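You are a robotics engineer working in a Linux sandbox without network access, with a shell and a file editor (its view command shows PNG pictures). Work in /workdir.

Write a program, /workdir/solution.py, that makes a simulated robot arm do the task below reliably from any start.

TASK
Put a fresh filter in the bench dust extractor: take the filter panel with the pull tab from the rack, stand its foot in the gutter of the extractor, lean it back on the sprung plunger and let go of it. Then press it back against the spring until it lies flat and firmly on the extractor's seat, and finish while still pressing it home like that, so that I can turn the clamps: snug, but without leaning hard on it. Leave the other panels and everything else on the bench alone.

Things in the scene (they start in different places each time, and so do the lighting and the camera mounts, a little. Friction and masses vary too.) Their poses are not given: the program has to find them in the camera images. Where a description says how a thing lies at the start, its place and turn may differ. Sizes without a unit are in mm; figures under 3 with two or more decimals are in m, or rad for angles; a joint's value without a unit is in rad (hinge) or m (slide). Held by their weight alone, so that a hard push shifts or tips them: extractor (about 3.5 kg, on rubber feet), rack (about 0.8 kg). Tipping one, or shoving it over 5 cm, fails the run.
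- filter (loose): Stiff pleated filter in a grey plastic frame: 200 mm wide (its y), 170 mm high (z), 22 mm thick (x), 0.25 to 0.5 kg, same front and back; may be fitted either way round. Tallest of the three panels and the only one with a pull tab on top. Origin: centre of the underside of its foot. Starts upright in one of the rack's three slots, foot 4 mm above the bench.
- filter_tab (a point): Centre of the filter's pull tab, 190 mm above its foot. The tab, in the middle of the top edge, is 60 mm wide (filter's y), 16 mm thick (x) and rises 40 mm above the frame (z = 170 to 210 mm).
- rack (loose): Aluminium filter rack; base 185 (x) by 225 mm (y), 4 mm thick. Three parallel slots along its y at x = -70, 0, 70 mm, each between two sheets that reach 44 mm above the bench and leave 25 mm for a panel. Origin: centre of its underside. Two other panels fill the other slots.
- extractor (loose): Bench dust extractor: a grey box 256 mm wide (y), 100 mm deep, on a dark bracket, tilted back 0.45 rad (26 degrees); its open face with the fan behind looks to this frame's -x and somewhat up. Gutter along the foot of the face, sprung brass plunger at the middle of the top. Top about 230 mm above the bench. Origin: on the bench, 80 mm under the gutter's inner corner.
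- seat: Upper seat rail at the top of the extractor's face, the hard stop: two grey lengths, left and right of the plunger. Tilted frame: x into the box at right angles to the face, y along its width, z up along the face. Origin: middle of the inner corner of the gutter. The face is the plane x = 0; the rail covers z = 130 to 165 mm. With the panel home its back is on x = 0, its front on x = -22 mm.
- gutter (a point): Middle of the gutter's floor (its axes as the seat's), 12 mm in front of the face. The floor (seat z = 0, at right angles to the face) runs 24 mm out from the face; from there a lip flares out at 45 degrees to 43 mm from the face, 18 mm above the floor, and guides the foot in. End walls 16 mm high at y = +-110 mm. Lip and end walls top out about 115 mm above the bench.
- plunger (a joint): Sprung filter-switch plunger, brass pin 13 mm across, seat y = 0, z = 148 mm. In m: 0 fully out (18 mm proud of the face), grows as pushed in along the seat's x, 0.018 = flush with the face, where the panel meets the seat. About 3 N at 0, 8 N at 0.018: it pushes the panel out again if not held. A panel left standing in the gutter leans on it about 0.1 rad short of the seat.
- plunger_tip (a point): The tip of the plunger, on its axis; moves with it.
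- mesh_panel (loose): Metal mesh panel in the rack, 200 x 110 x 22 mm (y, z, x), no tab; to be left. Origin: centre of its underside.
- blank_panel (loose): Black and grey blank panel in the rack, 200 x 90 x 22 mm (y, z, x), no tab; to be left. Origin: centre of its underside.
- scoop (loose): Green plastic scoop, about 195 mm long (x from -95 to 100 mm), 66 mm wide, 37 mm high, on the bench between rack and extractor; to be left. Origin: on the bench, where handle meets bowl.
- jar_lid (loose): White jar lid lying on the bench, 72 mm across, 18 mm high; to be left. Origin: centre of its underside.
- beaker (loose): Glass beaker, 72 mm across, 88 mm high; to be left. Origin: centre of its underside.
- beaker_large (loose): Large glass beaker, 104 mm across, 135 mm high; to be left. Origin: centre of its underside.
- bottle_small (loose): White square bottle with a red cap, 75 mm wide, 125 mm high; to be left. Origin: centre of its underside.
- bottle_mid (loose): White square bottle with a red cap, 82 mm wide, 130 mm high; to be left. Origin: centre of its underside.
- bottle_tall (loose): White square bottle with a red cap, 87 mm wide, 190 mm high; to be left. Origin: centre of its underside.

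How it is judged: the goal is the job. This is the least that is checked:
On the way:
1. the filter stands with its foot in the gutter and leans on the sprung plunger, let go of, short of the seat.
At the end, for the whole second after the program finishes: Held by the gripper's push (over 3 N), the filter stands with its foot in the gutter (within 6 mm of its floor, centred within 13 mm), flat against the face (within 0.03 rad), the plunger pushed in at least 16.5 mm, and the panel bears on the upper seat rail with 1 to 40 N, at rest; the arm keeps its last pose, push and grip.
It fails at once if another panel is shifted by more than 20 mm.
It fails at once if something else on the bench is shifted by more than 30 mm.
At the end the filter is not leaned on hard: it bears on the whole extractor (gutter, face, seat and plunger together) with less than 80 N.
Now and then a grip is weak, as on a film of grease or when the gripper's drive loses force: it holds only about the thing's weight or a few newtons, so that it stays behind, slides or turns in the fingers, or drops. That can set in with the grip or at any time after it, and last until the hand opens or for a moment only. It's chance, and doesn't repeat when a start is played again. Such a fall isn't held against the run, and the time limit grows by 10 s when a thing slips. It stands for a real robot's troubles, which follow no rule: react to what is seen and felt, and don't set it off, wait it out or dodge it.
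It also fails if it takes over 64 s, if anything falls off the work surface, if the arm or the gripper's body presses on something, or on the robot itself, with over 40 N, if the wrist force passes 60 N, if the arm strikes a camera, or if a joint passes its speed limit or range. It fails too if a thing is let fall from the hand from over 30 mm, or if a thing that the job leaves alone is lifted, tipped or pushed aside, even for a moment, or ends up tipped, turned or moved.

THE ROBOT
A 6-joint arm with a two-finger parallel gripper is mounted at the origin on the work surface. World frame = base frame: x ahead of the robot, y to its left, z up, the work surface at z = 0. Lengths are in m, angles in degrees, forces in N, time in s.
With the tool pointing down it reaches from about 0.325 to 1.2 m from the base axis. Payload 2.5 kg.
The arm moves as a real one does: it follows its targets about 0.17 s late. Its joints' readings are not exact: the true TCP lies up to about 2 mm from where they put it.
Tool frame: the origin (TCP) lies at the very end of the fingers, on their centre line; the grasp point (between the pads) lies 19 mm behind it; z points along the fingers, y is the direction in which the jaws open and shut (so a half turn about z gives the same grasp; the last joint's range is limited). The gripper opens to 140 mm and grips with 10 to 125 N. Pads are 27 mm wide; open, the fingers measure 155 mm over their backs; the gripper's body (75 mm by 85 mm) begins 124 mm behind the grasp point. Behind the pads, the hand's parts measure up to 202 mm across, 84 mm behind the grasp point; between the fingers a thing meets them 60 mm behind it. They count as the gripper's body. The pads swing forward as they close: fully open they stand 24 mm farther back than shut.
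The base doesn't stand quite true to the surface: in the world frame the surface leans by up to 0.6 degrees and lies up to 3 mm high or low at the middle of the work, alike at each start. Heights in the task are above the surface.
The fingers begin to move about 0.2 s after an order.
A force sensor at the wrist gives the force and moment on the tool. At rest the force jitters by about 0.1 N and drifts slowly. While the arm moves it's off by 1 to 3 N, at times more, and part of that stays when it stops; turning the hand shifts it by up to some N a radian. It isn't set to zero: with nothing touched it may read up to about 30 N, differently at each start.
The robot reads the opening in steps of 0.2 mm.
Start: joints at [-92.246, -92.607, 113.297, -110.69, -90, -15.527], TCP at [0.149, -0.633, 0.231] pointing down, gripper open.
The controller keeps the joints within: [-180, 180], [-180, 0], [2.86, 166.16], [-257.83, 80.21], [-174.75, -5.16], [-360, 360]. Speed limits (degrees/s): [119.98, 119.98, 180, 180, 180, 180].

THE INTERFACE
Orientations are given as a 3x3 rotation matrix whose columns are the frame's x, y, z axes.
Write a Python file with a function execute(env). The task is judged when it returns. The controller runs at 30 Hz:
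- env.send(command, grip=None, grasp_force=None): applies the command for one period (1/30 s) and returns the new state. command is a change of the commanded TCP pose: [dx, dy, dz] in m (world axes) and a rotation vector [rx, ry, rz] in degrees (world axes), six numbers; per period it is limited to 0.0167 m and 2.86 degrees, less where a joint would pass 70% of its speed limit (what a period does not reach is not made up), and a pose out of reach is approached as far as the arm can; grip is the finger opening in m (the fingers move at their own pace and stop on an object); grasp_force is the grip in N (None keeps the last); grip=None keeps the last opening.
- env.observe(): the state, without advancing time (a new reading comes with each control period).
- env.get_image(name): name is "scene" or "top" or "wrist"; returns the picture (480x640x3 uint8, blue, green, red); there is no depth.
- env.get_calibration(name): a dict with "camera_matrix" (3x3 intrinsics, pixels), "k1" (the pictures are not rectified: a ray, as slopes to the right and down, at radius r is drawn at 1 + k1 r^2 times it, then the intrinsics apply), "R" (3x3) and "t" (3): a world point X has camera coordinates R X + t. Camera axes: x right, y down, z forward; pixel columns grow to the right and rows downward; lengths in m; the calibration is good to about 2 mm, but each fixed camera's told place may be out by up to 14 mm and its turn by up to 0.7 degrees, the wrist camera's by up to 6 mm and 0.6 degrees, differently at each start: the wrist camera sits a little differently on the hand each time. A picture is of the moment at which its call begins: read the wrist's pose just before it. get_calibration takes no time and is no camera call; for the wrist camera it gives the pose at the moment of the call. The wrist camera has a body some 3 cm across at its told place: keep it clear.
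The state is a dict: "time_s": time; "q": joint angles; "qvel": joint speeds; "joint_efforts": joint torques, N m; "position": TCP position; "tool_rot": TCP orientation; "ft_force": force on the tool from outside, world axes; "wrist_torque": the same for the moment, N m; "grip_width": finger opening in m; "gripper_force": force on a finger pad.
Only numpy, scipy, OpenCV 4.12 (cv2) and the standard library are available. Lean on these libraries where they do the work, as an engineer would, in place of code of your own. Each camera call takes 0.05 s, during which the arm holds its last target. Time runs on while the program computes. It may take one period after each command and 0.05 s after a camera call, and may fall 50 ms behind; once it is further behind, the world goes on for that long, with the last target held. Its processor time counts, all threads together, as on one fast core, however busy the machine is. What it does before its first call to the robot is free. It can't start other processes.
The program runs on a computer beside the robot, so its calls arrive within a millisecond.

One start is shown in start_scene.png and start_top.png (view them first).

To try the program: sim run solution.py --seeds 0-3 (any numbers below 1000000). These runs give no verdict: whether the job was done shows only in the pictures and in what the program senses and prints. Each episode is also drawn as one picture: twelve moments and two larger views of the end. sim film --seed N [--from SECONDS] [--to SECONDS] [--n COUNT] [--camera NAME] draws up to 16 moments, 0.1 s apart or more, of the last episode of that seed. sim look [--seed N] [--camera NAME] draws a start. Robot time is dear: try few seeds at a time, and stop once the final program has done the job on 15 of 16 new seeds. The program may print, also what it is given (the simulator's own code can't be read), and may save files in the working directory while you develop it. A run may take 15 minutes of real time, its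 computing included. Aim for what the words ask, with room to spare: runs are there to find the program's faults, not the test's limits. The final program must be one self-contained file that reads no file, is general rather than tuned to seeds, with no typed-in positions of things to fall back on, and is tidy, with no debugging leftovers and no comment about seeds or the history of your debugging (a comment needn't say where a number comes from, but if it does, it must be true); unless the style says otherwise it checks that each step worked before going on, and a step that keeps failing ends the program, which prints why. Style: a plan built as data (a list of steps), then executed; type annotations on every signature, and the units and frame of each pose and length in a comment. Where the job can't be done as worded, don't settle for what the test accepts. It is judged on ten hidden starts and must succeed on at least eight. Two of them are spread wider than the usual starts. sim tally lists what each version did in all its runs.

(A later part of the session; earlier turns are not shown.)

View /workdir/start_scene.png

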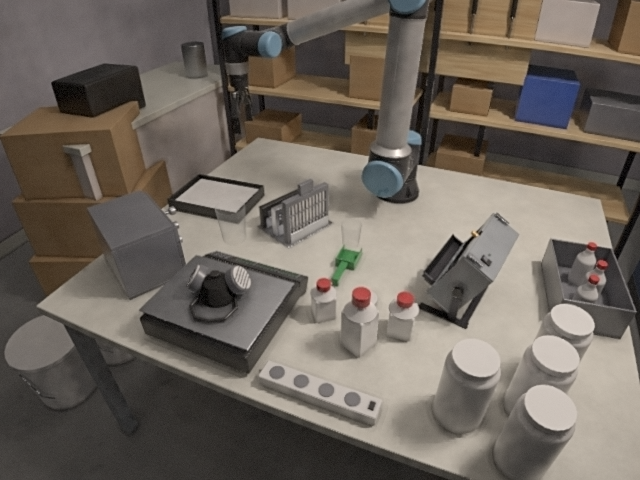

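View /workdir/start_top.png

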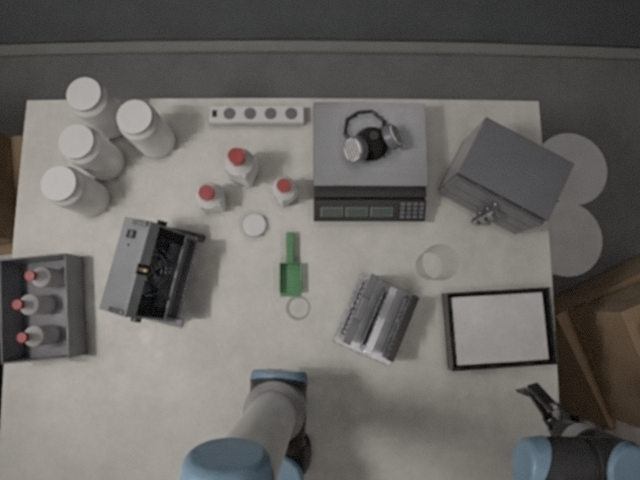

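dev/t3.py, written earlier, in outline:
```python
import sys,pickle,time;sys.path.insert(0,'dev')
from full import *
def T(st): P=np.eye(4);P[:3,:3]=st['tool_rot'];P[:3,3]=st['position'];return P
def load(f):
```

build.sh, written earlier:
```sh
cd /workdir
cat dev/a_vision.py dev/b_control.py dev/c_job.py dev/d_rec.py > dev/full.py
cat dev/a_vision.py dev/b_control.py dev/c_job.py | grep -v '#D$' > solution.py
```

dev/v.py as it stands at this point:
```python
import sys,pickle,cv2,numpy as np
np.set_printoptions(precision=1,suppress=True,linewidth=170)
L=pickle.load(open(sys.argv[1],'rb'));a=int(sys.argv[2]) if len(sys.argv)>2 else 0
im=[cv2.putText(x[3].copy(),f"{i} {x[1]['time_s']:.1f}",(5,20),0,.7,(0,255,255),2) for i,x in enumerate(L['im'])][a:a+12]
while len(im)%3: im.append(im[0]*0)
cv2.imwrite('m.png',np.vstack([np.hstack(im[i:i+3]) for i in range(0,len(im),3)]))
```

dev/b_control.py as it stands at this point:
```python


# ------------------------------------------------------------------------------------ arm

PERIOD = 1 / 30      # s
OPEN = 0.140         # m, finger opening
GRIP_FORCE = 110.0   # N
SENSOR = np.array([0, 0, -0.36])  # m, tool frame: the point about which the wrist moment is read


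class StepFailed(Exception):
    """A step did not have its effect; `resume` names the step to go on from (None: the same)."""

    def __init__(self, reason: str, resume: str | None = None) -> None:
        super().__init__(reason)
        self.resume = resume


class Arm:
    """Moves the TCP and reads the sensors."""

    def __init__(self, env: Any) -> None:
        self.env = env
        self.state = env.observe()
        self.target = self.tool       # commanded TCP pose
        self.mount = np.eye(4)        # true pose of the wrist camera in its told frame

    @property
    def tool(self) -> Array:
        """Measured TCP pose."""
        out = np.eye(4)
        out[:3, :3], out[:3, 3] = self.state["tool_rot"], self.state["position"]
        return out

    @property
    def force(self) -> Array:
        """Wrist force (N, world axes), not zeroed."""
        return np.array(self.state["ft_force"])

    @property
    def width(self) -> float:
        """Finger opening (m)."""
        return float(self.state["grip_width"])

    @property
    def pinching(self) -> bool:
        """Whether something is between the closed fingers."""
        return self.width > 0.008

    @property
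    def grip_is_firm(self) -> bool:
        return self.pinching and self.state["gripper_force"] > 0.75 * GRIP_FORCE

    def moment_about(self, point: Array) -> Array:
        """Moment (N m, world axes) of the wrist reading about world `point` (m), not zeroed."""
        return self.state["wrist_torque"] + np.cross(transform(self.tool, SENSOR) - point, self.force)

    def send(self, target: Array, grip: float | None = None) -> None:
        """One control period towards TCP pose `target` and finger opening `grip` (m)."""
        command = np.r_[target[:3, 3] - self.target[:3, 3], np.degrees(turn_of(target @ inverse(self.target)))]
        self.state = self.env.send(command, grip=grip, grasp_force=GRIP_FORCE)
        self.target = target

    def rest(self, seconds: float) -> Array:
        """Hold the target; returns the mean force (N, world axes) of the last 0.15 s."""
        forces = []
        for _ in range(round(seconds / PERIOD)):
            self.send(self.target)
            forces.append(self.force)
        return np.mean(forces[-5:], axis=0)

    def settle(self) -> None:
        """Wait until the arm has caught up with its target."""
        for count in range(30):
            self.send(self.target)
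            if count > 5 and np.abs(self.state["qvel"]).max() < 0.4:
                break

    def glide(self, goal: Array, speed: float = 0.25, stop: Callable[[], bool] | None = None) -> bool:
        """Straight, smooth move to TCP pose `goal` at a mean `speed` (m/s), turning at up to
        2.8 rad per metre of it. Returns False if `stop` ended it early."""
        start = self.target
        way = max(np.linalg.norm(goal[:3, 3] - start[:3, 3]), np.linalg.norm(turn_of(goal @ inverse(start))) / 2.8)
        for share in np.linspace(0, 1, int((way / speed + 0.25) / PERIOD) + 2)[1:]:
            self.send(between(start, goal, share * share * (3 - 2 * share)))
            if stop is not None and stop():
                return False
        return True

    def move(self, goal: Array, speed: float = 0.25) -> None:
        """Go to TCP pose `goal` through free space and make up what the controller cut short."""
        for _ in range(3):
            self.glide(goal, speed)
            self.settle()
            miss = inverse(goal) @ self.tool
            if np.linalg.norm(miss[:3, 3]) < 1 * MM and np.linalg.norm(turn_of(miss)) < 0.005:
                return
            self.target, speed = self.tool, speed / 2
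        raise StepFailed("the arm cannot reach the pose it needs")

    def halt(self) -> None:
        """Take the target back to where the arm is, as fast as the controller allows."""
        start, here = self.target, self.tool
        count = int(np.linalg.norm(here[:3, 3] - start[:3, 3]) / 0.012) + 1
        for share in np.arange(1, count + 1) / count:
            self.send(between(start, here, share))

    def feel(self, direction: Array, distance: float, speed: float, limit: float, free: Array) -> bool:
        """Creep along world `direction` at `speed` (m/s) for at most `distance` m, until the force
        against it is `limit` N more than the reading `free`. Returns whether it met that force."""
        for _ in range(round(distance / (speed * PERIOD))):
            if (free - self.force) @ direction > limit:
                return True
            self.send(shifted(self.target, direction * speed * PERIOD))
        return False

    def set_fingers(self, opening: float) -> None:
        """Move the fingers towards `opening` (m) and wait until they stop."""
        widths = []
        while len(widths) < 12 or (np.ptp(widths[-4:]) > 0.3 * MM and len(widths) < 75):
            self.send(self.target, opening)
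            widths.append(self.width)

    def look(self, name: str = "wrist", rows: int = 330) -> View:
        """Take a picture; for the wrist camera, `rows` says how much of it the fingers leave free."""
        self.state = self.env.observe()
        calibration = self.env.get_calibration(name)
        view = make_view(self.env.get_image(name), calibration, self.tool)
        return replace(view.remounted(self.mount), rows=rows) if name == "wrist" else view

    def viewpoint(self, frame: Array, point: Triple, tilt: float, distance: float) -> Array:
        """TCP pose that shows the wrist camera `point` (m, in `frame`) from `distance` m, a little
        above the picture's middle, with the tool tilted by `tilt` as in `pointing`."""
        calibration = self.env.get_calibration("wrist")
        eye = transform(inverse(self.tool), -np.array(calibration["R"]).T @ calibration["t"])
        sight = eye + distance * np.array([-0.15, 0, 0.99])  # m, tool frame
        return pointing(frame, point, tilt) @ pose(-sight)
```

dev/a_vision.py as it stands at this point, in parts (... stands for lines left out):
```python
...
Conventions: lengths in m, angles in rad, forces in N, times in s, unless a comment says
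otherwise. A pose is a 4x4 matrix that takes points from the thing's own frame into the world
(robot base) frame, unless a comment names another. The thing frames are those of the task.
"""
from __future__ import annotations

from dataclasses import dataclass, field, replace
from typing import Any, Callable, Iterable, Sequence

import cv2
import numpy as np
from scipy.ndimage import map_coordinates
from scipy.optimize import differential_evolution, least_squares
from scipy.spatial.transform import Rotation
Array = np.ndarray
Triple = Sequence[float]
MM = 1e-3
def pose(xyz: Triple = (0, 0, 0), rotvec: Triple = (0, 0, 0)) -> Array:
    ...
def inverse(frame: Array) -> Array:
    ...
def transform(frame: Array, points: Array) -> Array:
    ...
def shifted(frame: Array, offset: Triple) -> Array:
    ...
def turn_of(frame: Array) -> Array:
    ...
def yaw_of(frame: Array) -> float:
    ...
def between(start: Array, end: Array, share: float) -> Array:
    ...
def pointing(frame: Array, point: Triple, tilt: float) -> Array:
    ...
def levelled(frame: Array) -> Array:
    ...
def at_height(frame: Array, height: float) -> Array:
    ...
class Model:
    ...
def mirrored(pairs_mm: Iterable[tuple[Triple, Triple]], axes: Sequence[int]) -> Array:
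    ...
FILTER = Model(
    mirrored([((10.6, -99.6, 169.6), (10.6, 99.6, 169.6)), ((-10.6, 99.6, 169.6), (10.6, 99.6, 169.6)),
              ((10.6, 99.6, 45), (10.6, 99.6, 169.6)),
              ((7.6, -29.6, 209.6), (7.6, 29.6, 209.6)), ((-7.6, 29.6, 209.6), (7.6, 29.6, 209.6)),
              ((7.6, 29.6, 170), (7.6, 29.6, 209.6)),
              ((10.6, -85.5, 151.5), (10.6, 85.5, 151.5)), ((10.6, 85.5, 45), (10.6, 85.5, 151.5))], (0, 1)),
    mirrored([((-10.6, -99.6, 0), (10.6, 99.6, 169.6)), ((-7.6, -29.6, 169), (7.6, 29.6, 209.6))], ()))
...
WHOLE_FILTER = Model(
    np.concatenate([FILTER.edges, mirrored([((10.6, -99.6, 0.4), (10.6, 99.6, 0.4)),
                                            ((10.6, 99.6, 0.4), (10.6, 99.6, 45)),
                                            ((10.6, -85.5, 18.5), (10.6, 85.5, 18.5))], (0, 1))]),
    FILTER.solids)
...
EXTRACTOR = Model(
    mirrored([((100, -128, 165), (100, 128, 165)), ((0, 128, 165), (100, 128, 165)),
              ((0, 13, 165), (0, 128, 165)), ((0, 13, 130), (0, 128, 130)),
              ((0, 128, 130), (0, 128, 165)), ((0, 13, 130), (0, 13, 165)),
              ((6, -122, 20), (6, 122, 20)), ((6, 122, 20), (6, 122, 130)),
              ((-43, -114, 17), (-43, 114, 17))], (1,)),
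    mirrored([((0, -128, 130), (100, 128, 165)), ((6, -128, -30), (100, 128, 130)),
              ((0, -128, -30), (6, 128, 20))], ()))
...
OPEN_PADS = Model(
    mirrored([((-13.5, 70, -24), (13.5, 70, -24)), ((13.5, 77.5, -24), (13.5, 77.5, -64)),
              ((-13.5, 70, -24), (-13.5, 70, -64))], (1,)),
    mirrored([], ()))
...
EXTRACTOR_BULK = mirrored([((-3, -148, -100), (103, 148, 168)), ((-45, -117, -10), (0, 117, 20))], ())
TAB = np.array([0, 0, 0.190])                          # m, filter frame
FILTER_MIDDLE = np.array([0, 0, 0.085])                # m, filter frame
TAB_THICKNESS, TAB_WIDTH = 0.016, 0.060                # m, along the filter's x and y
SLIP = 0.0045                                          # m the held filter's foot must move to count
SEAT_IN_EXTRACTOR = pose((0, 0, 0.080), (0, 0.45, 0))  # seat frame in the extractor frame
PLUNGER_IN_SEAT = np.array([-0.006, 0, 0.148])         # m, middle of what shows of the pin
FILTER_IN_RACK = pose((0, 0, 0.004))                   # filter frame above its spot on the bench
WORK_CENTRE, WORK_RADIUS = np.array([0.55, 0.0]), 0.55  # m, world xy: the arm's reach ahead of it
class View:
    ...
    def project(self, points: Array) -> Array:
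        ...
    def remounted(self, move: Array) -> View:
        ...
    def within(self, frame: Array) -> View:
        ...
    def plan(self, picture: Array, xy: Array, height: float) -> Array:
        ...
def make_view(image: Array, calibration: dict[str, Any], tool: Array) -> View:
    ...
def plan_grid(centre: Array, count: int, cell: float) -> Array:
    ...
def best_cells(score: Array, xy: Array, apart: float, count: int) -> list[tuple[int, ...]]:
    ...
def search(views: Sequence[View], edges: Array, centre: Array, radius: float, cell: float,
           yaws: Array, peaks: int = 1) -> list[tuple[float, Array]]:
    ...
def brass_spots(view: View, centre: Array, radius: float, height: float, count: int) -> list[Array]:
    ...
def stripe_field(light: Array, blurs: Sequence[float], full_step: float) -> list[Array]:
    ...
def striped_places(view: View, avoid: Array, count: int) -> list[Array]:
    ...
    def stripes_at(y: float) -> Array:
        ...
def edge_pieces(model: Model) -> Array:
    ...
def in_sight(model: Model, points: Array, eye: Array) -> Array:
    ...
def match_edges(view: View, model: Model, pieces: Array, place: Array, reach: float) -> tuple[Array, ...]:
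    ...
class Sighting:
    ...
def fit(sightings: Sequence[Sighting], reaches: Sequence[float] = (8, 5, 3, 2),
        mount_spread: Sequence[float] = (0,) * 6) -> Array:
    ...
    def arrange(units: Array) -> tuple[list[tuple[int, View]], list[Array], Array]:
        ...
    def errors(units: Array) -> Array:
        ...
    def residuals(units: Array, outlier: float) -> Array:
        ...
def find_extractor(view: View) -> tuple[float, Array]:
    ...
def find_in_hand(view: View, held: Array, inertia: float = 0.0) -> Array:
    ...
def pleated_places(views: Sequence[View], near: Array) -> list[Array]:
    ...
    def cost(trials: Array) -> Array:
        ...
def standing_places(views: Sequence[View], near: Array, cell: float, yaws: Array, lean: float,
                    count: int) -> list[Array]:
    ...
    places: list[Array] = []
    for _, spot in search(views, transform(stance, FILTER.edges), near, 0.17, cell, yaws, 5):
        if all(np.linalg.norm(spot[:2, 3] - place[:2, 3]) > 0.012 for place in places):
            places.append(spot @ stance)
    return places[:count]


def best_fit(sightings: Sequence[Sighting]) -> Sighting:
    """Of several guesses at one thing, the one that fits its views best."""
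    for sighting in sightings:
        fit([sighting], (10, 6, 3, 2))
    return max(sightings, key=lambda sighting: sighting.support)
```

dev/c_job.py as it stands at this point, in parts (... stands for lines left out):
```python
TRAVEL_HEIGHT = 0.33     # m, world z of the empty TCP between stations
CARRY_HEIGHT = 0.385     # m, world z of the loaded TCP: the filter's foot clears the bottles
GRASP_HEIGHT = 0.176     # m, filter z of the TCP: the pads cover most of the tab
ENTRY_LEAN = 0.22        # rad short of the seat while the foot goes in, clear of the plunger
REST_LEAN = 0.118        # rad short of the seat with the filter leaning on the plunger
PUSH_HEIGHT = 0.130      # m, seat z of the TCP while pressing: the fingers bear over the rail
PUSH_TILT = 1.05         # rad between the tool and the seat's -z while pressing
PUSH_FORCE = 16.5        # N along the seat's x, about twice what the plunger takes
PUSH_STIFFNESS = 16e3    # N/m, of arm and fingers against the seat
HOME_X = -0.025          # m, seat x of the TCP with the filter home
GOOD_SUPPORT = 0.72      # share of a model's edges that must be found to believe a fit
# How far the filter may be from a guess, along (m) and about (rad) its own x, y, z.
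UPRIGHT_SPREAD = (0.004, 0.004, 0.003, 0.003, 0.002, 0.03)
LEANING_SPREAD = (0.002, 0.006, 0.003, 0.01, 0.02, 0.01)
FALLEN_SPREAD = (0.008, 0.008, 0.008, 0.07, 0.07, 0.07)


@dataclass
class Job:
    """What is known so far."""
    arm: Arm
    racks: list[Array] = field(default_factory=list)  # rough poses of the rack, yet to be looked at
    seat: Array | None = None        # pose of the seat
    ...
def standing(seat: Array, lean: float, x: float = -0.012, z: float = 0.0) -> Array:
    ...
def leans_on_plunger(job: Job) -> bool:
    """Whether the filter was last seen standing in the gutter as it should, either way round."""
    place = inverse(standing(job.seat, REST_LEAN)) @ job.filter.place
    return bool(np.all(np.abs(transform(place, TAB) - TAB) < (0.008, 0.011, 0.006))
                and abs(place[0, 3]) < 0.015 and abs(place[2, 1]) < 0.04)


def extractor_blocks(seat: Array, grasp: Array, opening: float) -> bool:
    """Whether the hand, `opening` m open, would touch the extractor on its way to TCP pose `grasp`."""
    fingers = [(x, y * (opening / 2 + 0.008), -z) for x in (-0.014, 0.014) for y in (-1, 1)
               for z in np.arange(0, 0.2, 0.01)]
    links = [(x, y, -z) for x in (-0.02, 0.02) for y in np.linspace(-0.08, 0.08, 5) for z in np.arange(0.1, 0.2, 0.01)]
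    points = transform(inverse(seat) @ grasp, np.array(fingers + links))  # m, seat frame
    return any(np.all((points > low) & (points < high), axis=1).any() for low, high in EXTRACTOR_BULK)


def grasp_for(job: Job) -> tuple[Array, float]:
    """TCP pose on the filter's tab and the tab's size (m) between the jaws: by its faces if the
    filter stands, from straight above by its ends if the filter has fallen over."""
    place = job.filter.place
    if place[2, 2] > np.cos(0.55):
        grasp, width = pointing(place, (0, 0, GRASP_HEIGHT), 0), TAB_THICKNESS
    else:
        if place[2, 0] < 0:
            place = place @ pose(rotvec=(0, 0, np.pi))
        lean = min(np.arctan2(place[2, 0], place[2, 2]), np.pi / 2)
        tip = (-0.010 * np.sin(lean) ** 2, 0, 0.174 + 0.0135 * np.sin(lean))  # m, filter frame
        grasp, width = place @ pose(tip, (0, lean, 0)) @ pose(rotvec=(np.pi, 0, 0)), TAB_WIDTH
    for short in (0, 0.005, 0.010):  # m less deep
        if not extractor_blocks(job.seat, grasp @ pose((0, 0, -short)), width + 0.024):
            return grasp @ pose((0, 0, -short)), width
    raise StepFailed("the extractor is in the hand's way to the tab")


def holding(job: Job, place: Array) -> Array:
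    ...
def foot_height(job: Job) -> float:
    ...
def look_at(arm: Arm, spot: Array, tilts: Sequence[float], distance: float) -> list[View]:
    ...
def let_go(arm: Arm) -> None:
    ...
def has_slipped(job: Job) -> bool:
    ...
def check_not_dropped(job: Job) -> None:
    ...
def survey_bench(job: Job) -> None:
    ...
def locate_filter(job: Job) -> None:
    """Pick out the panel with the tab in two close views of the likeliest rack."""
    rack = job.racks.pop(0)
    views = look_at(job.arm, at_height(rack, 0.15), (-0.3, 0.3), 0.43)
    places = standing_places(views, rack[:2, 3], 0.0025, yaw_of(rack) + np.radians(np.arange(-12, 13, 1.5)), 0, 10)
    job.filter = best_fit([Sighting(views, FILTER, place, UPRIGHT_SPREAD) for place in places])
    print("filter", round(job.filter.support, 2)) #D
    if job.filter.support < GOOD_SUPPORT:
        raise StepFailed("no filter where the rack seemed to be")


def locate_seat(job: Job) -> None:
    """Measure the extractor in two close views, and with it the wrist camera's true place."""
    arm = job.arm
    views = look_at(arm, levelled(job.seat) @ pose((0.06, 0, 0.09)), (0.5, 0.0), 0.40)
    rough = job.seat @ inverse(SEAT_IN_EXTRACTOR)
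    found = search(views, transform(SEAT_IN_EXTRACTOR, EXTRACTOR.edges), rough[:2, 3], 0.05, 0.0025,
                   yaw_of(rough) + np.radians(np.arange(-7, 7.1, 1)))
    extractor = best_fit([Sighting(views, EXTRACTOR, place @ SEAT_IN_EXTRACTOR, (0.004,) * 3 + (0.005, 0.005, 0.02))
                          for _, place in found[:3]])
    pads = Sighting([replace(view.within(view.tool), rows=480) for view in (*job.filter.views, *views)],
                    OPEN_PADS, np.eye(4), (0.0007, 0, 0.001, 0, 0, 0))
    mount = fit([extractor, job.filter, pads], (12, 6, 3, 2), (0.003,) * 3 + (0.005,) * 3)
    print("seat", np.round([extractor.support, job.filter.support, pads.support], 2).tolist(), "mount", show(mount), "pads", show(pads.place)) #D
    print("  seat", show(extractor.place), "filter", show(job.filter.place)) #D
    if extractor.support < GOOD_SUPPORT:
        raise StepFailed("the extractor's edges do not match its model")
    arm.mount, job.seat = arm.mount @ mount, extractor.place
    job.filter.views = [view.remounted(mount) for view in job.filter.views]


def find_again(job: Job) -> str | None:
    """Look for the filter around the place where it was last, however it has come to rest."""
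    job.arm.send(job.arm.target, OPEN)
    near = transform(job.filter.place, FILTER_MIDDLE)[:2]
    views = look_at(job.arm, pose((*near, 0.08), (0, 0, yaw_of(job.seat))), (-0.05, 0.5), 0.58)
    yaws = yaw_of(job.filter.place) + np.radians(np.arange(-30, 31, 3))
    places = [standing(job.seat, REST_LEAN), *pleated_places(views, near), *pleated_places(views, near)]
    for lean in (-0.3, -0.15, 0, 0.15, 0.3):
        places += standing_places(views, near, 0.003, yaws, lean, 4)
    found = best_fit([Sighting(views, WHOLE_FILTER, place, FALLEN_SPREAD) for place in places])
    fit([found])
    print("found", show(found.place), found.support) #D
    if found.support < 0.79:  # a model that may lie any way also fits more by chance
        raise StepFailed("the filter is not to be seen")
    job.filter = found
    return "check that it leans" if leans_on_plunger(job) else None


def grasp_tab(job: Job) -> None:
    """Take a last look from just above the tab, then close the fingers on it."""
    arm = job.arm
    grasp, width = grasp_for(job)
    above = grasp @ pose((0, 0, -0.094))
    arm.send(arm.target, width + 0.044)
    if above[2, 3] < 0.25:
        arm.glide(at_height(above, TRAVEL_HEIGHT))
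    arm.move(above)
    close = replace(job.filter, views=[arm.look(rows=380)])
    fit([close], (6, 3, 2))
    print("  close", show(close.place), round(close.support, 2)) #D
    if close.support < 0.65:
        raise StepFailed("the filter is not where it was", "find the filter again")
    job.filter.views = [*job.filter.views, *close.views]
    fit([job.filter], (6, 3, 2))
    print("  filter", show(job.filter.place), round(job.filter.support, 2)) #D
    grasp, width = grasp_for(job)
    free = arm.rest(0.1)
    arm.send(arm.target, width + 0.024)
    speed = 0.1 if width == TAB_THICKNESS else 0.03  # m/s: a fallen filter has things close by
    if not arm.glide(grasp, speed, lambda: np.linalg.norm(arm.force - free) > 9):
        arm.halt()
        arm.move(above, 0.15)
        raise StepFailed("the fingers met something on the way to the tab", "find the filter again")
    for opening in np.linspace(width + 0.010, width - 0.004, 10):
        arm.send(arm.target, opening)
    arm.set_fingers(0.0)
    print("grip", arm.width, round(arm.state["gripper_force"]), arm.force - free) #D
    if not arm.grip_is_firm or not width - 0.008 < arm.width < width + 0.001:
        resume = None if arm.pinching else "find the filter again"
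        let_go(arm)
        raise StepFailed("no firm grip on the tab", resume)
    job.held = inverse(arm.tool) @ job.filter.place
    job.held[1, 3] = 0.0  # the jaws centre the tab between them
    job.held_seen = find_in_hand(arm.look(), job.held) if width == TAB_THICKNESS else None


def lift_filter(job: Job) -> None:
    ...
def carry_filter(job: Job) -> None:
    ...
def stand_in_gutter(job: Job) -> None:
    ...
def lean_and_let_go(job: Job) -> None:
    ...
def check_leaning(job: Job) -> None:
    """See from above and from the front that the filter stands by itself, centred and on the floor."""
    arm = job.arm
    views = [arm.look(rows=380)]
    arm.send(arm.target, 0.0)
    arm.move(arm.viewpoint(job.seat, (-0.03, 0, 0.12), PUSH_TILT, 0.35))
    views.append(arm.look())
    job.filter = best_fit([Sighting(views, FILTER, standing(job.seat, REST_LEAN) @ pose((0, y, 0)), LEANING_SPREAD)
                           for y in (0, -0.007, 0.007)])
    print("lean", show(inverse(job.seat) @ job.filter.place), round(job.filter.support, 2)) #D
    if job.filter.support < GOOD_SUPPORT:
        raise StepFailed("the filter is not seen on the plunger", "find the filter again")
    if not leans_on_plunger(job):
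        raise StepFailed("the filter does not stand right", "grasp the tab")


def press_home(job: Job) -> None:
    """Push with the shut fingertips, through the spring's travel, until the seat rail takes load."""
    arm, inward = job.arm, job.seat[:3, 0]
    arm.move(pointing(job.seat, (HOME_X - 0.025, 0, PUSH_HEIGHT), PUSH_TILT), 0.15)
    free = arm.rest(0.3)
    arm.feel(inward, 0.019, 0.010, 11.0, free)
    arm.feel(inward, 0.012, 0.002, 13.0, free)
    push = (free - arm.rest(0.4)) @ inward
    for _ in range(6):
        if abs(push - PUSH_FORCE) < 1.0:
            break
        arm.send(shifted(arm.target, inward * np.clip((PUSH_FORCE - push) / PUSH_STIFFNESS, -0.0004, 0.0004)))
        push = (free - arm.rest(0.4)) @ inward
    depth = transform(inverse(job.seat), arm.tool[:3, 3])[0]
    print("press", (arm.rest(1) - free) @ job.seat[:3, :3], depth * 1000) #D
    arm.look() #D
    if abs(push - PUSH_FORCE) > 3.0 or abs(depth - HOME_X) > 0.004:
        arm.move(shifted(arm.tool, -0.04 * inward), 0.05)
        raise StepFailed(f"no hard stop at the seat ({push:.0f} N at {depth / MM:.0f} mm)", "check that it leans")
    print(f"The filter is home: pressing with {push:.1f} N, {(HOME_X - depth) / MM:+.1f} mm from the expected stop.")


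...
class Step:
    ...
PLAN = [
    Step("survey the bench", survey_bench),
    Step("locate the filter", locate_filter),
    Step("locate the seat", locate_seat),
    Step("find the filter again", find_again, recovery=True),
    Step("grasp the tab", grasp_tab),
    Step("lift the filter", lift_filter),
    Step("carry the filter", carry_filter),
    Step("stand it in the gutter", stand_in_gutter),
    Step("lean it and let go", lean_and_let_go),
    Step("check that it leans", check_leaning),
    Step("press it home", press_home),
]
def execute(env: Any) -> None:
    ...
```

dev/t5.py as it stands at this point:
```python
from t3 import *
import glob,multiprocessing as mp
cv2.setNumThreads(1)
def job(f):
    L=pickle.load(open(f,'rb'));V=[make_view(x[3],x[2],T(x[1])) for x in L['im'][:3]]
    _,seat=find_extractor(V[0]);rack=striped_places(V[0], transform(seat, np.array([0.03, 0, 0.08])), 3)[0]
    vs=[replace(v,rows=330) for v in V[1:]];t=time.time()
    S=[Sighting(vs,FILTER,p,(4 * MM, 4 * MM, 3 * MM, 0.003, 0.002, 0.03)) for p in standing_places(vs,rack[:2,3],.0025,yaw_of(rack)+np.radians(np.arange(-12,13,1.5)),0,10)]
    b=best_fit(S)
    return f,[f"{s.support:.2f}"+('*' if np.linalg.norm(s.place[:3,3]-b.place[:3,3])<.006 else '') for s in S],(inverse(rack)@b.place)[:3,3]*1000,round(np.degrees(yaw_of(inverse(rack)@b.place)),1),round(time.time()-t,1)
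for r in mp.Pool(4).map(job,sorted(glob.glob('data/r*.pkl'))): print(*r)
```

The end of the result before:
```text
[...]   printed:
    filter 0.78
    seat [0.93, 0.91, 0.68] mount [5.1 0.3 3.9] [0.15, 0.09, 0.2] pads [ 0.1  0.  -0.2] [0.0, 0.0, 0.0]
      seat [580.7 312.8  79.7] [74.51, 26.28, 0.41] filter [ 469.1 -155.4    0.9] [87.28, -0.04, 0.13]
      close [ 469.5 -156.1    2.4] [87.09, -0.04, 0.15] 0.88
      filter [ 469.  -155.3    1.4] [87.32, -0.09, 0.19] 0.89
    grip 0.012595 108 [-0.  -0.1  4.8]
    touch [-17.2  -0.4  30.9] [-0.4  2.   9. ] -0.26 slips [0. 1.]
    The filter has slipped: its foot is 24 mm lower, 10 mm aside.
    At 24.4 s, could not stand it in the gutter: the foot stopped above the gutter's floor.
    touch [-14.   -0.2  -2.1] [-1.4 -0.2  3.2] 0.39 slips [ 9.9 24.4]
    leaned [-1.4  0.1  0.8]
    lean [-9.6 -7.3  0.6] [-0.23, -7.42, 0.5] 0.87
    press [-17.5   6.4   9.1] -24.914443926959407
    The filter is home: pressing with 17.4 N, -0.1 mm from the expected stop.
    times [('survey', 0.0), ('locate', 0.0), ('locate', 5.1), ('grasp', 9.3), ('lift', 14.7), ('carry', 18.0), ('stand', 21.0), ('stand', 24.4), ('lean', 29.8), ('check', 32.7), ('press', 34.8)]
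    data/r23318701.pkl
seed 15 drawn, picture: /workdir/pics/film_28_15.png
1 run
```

```bash
cd /workdir; cat > dev/g.py <<'E'
import sys,pickle,numpy as np
for f in sys.argv[1:]:
    L=pickle.load(open(f,'rb'));last=None;print(f,[(m[0][:5],round(m[1],1)) for m in L['mk']])
    for s,c,g in L['st']:
        k=(round(s['gripper_force']/8),round(s['grip_width']*1000/1.5))
        if k!=last and s['gripper_force']>2: print(f"{s['time_s']:.2f}:{s['gripper_force']:.0f}N/{s['grip_width']*1000:.1f}/z{s['position'][2]*1000:.0f}",end='  ')
        last=k
    print()
E
python3 dev/g.py data/r23329548.pkl data/r23426319.pkl; python3 - <<'E'
import pickle,cv2,numpy as np
rows=[]
for f in ('r23329548','r23426319'):
    L=pickle.load(open(f'/workdir/data/{f}.pkl','rb'));im=[cv2.putText(cv2.resize(x[3][40:480,270:400],None,fx=1.3,fy=1.6),f"{x[1]['time_s']:.1f}",(2,20),0,.7,(0,255,255),2) for x in L['im'][6:18]]
    rows.append(np.hstack(im+[im[0]*0]*(12-len(im))))
cv2.imwrite('/workdir/m.png',np.vstack(rows))
E
```

View /workdir/m.png

```text
data/r23329548.pkl [('surve', 0.0), ('locat', 0.0), ('locat', 4.7), ('grasp', 9.2), ('lift ', 15.0), ('grasp', 20.0), ('lift ', 22.8), ('carry', 26.1), ('stand', 29.4), ('lean ', 35.4), ('check', 38.2), ('press', 40.3)]
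14.71:11N/15.6/z178  14.74:36N/14.9/z178  14.78:58N/14.2/z178  14.81:108N/12.6/z179  15.12:108N/12.6/z179  16.31:78N/13.5/z225  16.34:73N/13.7/z228  17.76:68N/13.7/z203  17.96:112N/12.1/z188  22.51:12N/15.6/z179  22.54:35N/14.9/z179  22.57:57N/14.2/z179  22.61:108N/12.6/z179  22.93:108N/12.6/z179  46.66:4N/0.0/z207  
data/r23426319.pkl [('surve', 0.0), ('locat', 0.0), ('locat', 5.0), ('grasp', 9.1), ('lift ', 14.3), ('grasp', 21.8), ('lift ', 24.6), ('carry', 27.9), ('find ', 30.2), ('grasp', 32.7), ('grasp', 44.9), ('lift ', 51.2), ('carry', 55.0), ('stand', 57.8), ('lean ', 62.6), ('check', 65.5), ('press', 68.5)]
14.07:12N/15.6/z178  14.10:35N/14.9/z178  14.13:57N/14.2/z179  14.17:108N/12.6/z179  14.48:108N/12.6/z179  15.37:47N/14.4/z197  15.40:30N/15.1/z199  15.43:26N/15.1/z201  15.47:86N/12.1/z204  15.50:113N/11.4/z205  24.32:12N/15.6/z178  24.35:35N/14.9/z178  24.38:57N/14.2/z178  24.42:108N/12.6/z179  24.73:108N/12.6/z179  42.91:10N/59.5/z117  42.94:28N/58.6/z117  42.98:47N/57.7/z117  43.01:110N/54.7/z117  43.17:35N/58.4/z117  43.21:13N/59.3/z117  43.24:10N/59.5/z117  50.96:10N/59.5/z117  50.99:28N/58.6/z117  51.02:46N/57.7/z117  51.06:110N/54.5/z117
```

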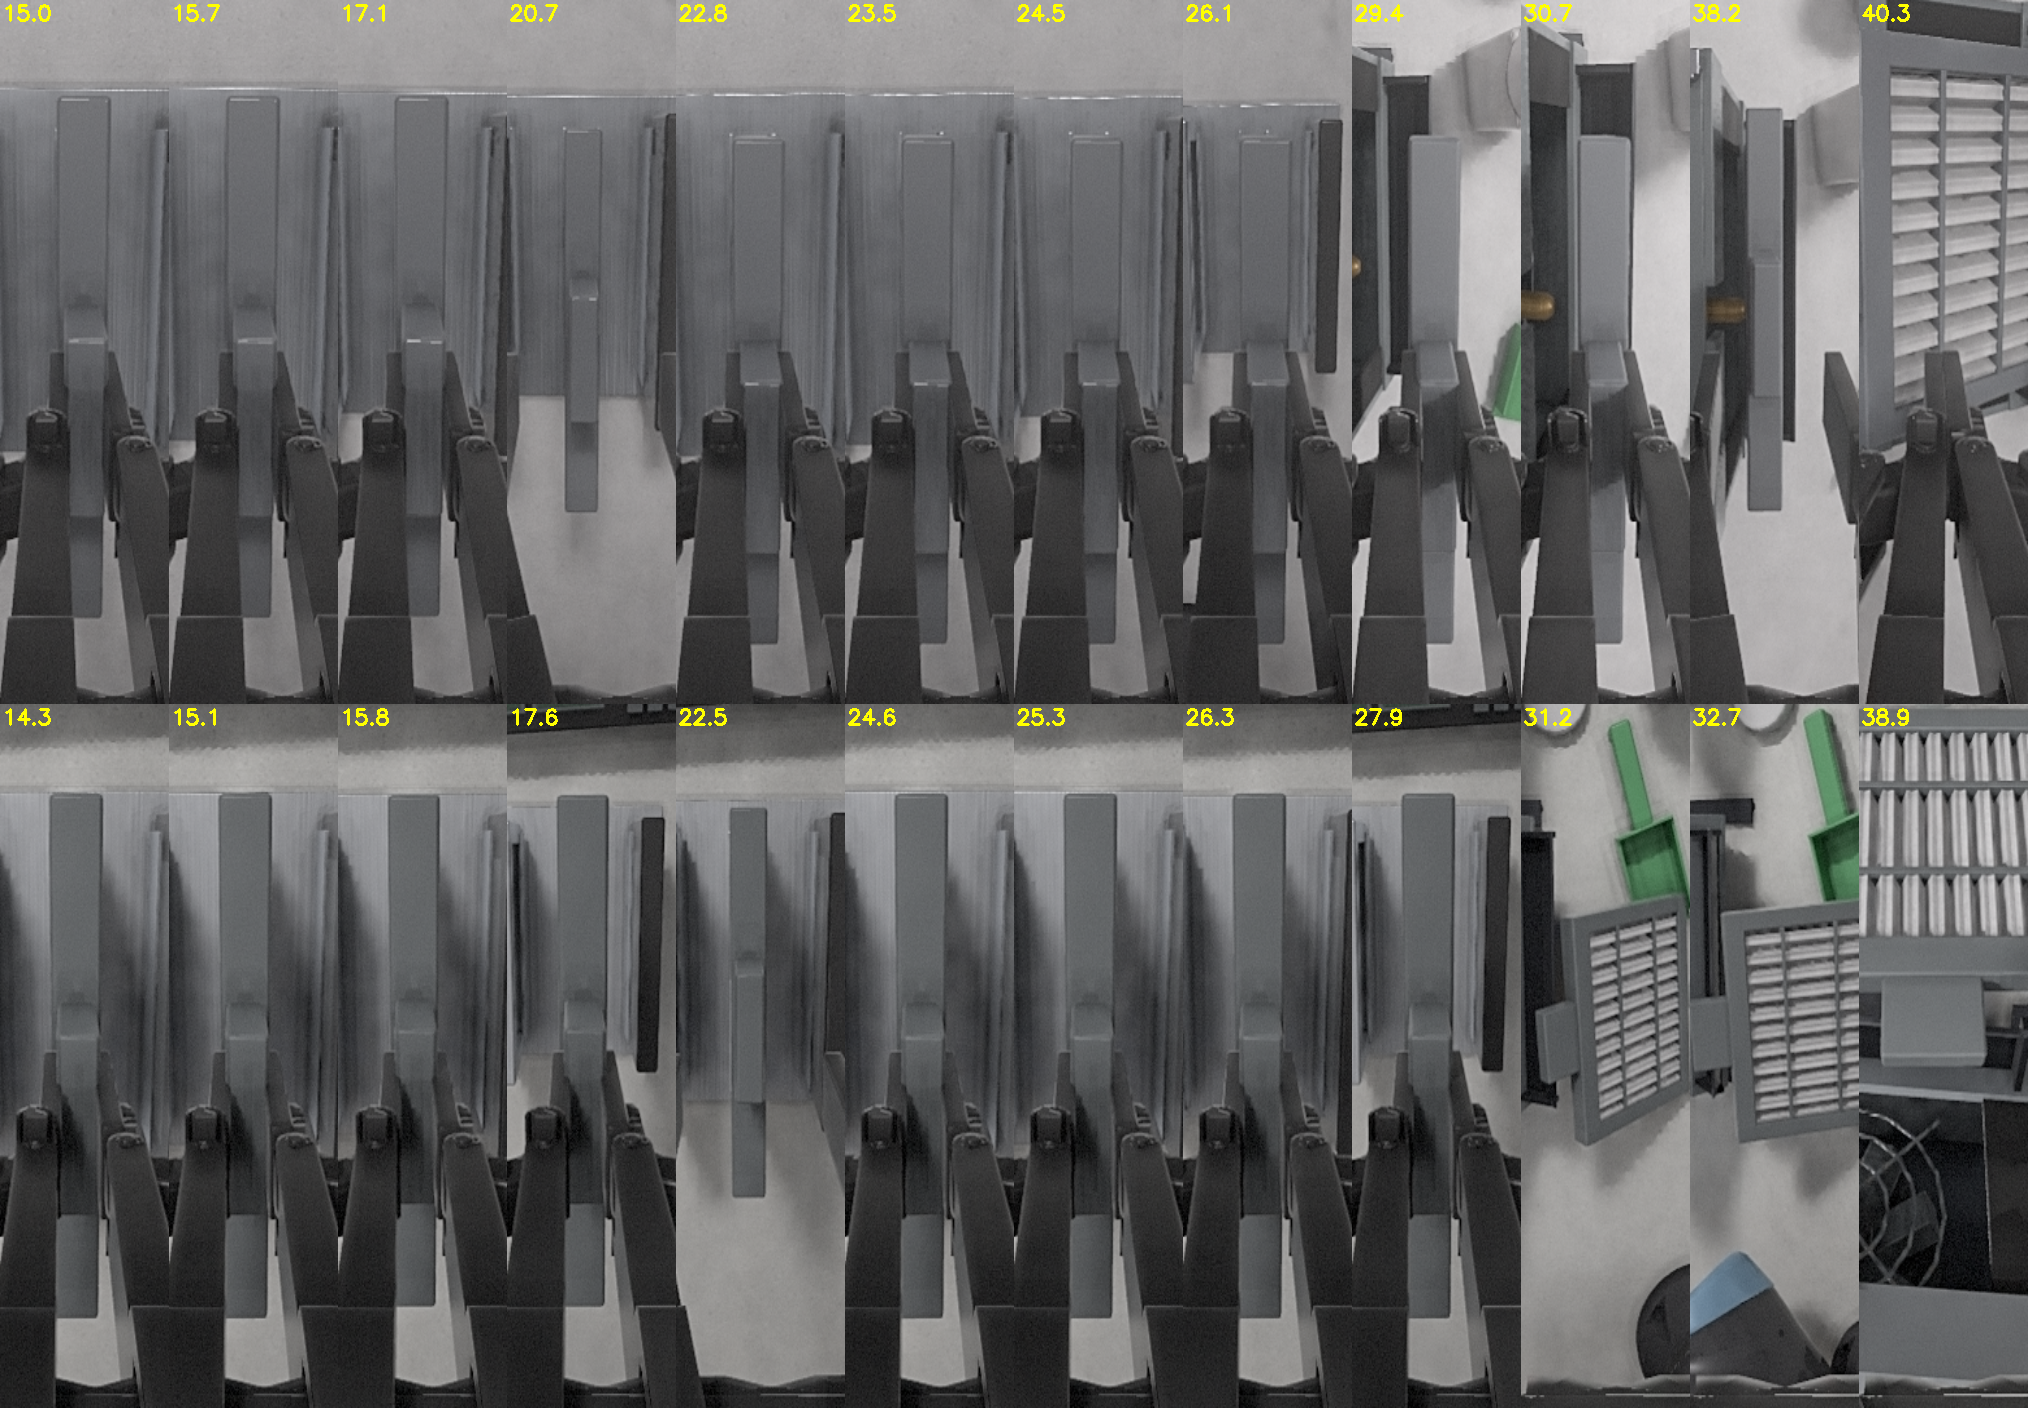

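```bash
cd /workdir; python3 - <<'E'
def sub(s,a,b):
    assert a in s,a
    return s.replace(a,b)
s=open('dev/b_control.py').read()
s=sub(s,"GRIP_FORCE = 110.0   # N","GRIP_FORCE = 80.0    # N\nFULL_FORCE = 125.0   # N, for a grip that gives or that carries the filter sideways")
s=sub(s,"> 0.75 * GRIP_FORCE","> 0.88 * self.grip_force")
s=sub(s,"        self.mount = np.eye(4) ","        self.grip_force = GRIP_FORCE  # N, commanded\n        self.mount = np.eye(4) ")
s=sub(s,'''        """One control period towards TCP pose `target` and finger opening `grip` (m)."""
''','''        """One control period towards TCP pose `target` and finger opening `grip` (m). If a firm
        grip gives by itself, squeeze harder at once."""
        was_firm = self.grip_is_firm
''')
s=sub(s,'''grasp_force=GRIP_FORCE)
        self.target = target
''','''grasp_force=self.grip_force)
        self.target = target
        if was_firm and not self.grip_is_firm and grip is None:
            self.grip_force = FULL_FORCE
''')
open('dev/b_control.py','w').write(s)

s=open('dev/a_vision.py').read()
a=s.index("def best_fit")
s=s[:a]+'''def fallen_places(views: Sequence[View], near: Array, yaw: float) -> Iterator[Array]:
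    """Rough poses for a filter that was turned `yaw` rad when it fell about world xy `near` (m)."""
    yaws = yaw + np.radians(np.arange(-30, 31, 3))
    yield from standing_places(views, near, 0.003, yaws, 0, 4)
    for lean in (-0.15, 0.15, -0.3, 0.3):
        yield from pleated_places(views, near)
        yield from standing_places(views, near, 0.003, yaws, lean, 4)


def best_fit(guesses: Iterable[Sighting]) -> Sighting:
    """Of several guesses at one thing, the one that fits its views best, or the first beyond doubt."""
    tried = []
    for sighting in guesses:
        fit([sighting], (10, 6, 3, 2))
        tried.append(sighting)
        if sighting.support > 0.85:
            break
    return max(tried, key=lambda sighting: sighting.support)


def open_pads(views: Sequence[View]) -> Sighting:
    """The fully open pads in wrist views. Their place is known, so they tie the camera to the tool."""
    return Sighting([replace(view.within(view.tool), rows=480) for view in views],
                    OPEN_PADS, np.eye(4), (0.0007, 0, 0.001, 0, 0, 0))
'''
s=sub(s,"Iterable, Sequence","Iterable, Iterator, Sequence").replace("from typing import","from itertools import chain\nfrom typing import")
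open('dev/a_vision.py','w').write(s)

s=open('dev/c_job.py').read()
s=sub(s,"FALLEN_SPREAD = (0.008, 0.008, 0.008, 0.07, 0.07, 0.07)\n","FALLEN_SPREAD = (0.008, 0.008, 0.008, 0.07, 0.07, 0.07)\nMOUNT_SPREAD = (0.003, 0.003, 0.003, 0.005, 0.005, 0.005)  # the same for the wrist camera\n")
s=sub(s,"GOOD_SUPPORT = 0.72      # share of a model's edges that must be found to believe a fit\n",
"""# Share of a model's edges that must be found: the freer a search, the more it finds by chance.
SUPPORT_EXPECTED, SUPPORT_SEARCHED, SUPPORT_FALLEN = 0.6, 0.7, 0.77
""")
s=sub(s,'''    rack = job.racks.pop(0)
    views = look_at(job.arm, at_height(rack, 0.15), (-0.3, 0.3), 0.43)
''','''    arm, rack = job.arm, job.racks.pop(0)
    views = look_at(arm, at_height(rack, 0.15), (-0.3, 0.3), 0.43)
    mount = fit([open_pads(views)], (14, 8, 4, 2), MOUNT_SPREAD)
    arm.mount, views = arm.mount @ mount, [view.remounted(mount) for view in views]
''')
s=sub(s,'''job.filter.support < GOOD_SUPPORT:
        raise StepFailed("no filter''','''job.filter.support < SUPPORT_SEARCHED:
        raise StepFailed("no filter''')
s=sub(s,"extractor.support < GOOD_SUPPORT","extractor.support < SUPPORT_SEARCHED")
s=sub(s,"job.filter.support < GOOD_SUPPORT","job.filter.support < SUPPORT_EXPECTED")
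a=s.index("    pads = Sighting(");b=s.index('    print("seat"')
s=s[:a]+'''    pads = open_pads([*job.filter.views, *views])
    mount = fit([extractor, job.filter, pads], (6, 3, 2), MOUNT_SPREAD)
'''+s[b:]
a=s.index("    yaws = yaw_of(job.filter.place)");b=s.index("    fit([found])")
s=s[:a]+'''    places = chain([standing(job.seat, REST_LEAN)], fallen_places(views, near, yaw_of(job.filter.place)))
    found = best_fit(Sighting(views, WHOLE_FILTER, place, FALLEN_SPREAD) for place in places)
'''+s[b:]
s=sub(s,"found.support < 0.79:  # a model that may lie any way also fits more by chance","found.support < SUPPORT_FALLEN:")
a=s.index("    close = replace(job.filter");b=s.index('    print("  filter", show')
s=s[:a]+'''    view = arm.look(rows=380)
    # A filter that was put back has no earlier views, and may have moved along its slot.
    slides = [0] if job.filter.views else [0, -0.008, 0.008, -0.016, 0.016]  # m, filter y
    close = best_fit(replace(job.filter, views=[view], place=job.filter.place @ pose((0, y, 0))) for y in slides)
    print("  close", show(close.place), round(close.support, 2)) #D
    if close.support < SUPPORT_EXPECTED:
        raise StepFailed("the filter is not where it was", "find the filter again")
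    if job.filter.views:
        close = best_fit([replace(job.filter, views=[*job.filter.views, view])])
    job.filter = close
'''+s[b:]
s=sub(s,"    for opening in np.linspace(width","    arm.grip_force = GRIP_FORCE if width == TAB_THICKNESS else FULL_FORCE\n    for opening in np.linspace(width")
s=sub(s,"def extractor_blocks","def hand_is_blocked").replace("not extractor_blocks","not hand_is_blocked")
s=sub(s,'''`opening` m open, would touch the extractor on its way to TCP pose `grasp`."""''','''`opening` m open, would touch the extractor or the bench on its way to TCP
    pose `grasp`."""''')
s=sub(s,"    return any(np.all((points > low) & (points < high), axis=1).any() for low, high in EXTRACTOR_BULK)",
"""    bench = (seat @ inverse(SEAT_IN_EXTRACTOR))[2, 3]  # m, world z
    return grasp[2, 3] < bench + 0.002 or any(
        np.all((points > low) & (points < high), axis=1).any() for low, high in EXTRACTOR_BULK)""")
s=sub(s,"for short in (0, 0.005, 0.010)","for short in (0, 0.003, 0.006, 0.010)")
s=sub(s,"the extractor is in the hand's way to the tab","the hand has no room at the tab")
s=sub(s,"HOME_X - 0.025","HOME_X - 0.023").replace("arm.feel(inward, 0.019, 0.010, 11.0, free)","arm.feel(inward, 0.018, 0.010, 11.0, free)")
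open('dev/c_job.py','w').write(s)
E
sh dev/build.sh
cat > dev/t5.py <<'E'
from t3 import *
import glob,multiprocessing as mp
cv2.setNumThreads(1)
def job(f):
    L=pickle.load(open(f,'rb'));V=[make_view(x[3],x[2],T(x[1])) for x in L['im'][:5]]
    _,seat=find_extractor(V[0]);rack=striped_places(V[0], transform(seat, np.array([0.03, 0, 0.08])), 3)[0]
    vs=[replace(v,rows=330) for v in V[1:3]];m=fit([open_pads(vs)],(14,8,4,2),MOUNT_SPREAD);vs=[v.remounted(m) for v in vs]
    S=[Sighting(vs,FILTER,p,UPRIGHT_SPREAD) for p in standing_places(vs,rack[:2,3],.0025,yaw_of(rack)+np.radians(np.arange(-12,13,1.5)),0,10)]
    for s in S: best_fit([s])
    b=max(S,key=lambda s:s.support)
    return f,round(b.support,2),[s is b for s in S].index(True),round(max(s.support for s in S if np.linalg.norm(s.place[:3,3]-b.place[:3,3])>.008),2),show(m),'|',show(L['mk'][3][4])
for r in mp.Pool(4).map(job,sorted(glob.glob('data/r*.pkl'))): print(*r)
E
OMP_NUM_THREADS=1 python3 dev/t5.py
```

```text
data/r21570733.pkl 0.9 0 0.72 [-1.5 -2.4  1.4] [-0.07, -0.06, 0.11] | [-1.9 -2.2  0.3] [0.46, 0.11, 0.24]
data/r21858581.pkl 0.88 0 0.51 [-0.5 -0.4  3.4] [0.26, 0.08, 0.04] | [ 0.8 -1.3  4.3] [0.38, -0.23, -0.16]
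data/r21859570.pkl 0.92 0 0.65 [-1.6 -2.5 -1.8] [-0.01, -0.07, 0.06] | [-1.6 -1.3 -1.8] [-0.34, -0.05, 0.58]
data/r21861627.pkl 0.91 0 0.63 [-0.6  1.9 -2.7] [0.4, 0.11, -0.07] | [ 0.4  2.6 -3. ] [0.77, -0.07, 0.17]
data/r21865712.pkl 0.92 0 0.52 [ 3.  -2.2  0.9] [0.29, 0.22, 0.08] | [ 3.6 -2.1  1.6] [0.51, 0.12, 0.13]
data/r21994816.pkl 0.9 0 0.58 [-0.9  1.6  2.4] [-0.09, -0.08, -0.03] | [-0.   1.7  2.6] [-0.05, -0.3, 0.03]
data/r21997328.pkl 0.91 0 0.59 [-4.   0.9 -1. ] [0.17, -0.1, -0.01] | [-2.8  1.2 -0.2] [0.34, -0.38, 0.15]
data/r21998407.pkl 0.95 0 0.57 [0.3 0.7 4.7] [0.18, 0.07, -0.01] | [-0.2  1.6  5.1] [0.75, 0.3, 0.07]
data/r21999956.pkl 0.91 0 0.59 [-0.5 -0.5  2.8] [0.29, 0.05, 0.04] | [-0.8 -0.5  2.1] [0.4, 0.14, -0.01]
data/r22107921.pkl 0.96 0 0.62 [-2.  -1.   4.1] [0.36, 0.03, 0.08] | [-1.2 -1.5  5.6] [0.65, -0.08, 0.04]
data/r22111295.pkl 0.92 0 0.59 [ 0.6 -0.5  1.7] [0.24, 0.08, 0.06] | [3.1 0.4 2.2] [0.66, -0.46, 0.32]
data/r22117516.pkl 0.92 0 0.55 [ 1.3 -1.5  1.7] [-0.11, 0.0, 0.08] | [ 2.5 -2.6  2.8] [-0.04, -0.29, -0.21]
data/r22144209.pkl 0.91 0 0.62 [-1.7  4.1 -0.1] [-0.05, -0.07, -0.12] | [-1.9  4.8 -0.8] [-0.01, -0.01, 0.04]
data/r22340577.pkl 0.87 0 0.55 [-2.6  0.1  2. ] [0.07, -0.09, -0.02] | [-2.8 -0.3  2.7] [0.18, -0.03, -0.08]
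data/r22352545.pkl 0.86 0 0.63 [ 2.8 -2.3 -2.2] [0.19, 0.19, 0.06] | [ 4.7 -3.4 -1.7] [0.63, -0.12, -0.25]
data/r22356063.pkl 0.9 0 0.58 [-3.3 -0.4  3. ] [0.01, -0.13, 0.01] | [-2.3 -0.6  2.9] [0.13, -0.34, -0.07]
data/r22356108.pkl 0.91 0 0.68 [-2.3 -3.6 -2.2] [0.02, -0.1, 0.1] | [-2.6 -4.7 -1.9] [0.03, -0.02, -0.25]
data/r22708789.pkl 0.93 0 0.67 [-2.3 -3.5 -2.2] [0.01, -0.1, 0.1] | [-2.3 -3.8 -2.9] [-0.01, -0.11, -0.1]
data/r22725854.pkl 0.91 0 0.53 [-2.6  0.1  2.1] [0.1, -0.09, -0.02] | [-2.7 -1.3  2.7] [0.11, -0.07, -0.4]
data/r22742514.pkl 0.9 0 0.53 [-1.7  4.1 -0.1] [-0.06, -0.07, -0.12] | [-1.6  4.9 -1.1] [0.03, -0.07, 0.06]
data/r22755752.pkl 0.96 0 0.66 [-2.  -1.   4.1] [0.35, 0.04, 0.08] | [-1.3 -1.5  5. ] [0.62, -0.07, 0.01]
data/r23040686.pkl 0.93 0 0.55 [ 0.6 -0.5  1.8] [0.26, 0.08, 0.05] | [1.2 0.  1.2] [0.32, -0.02, 0.16]
data/r23067724.pkl 0.88 0 0.54 [-1.5 -2.2  0.4] [0.24, 0.04, 0.06] | [-1.6 -2.4  0.3] [0.3, 0.08, -0.07]
data/r23080740.pkl 0.96 0 0.49 [ 3.4 -1.3  0.3] [-0.03, 0.13, 0.02] | [ 3.2 -2.   0.7] [0.32, 0.19, 0.05]
data/r23109538.pkl 0.92 0 0.58 [ 1.3 -1.6  1.7] [-0.11, -0.0, 0.07] | [ 1.6 -1.8  1.9] [-0.16, -0.08, -0.02]
data/r23318701.pkl 0.89 0 0.52 [ 4.5 -0.2  4. ] [0.11, 0.22, 0.08] | [5.1 0.3 3.9] [0.15, 0.09, 0.2]
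data/r23329548.pkl 0.88 0 0.54 [-1.5 -2.2  0.4] [0.24, 0.04, 0.06] | [-1.7 -2.2  0.3] [0.25, 0.1, -0.02]
data/r23366786.pkl 0.92 0 0.58 [ 1.3 -1.5  1.7] [-0.11, 0.0, 0.07] | [ 1.6 -1.8  1.9] [-0.16, -0.08, -0.03]
data/r23426319.pkl 0.93 0 0.62 [ 0.6 -0.5  1.7] [0.24, 0.08, 0.06] | [1.2 0.1 1.3] [0.31, -0.03, 0.18]
```

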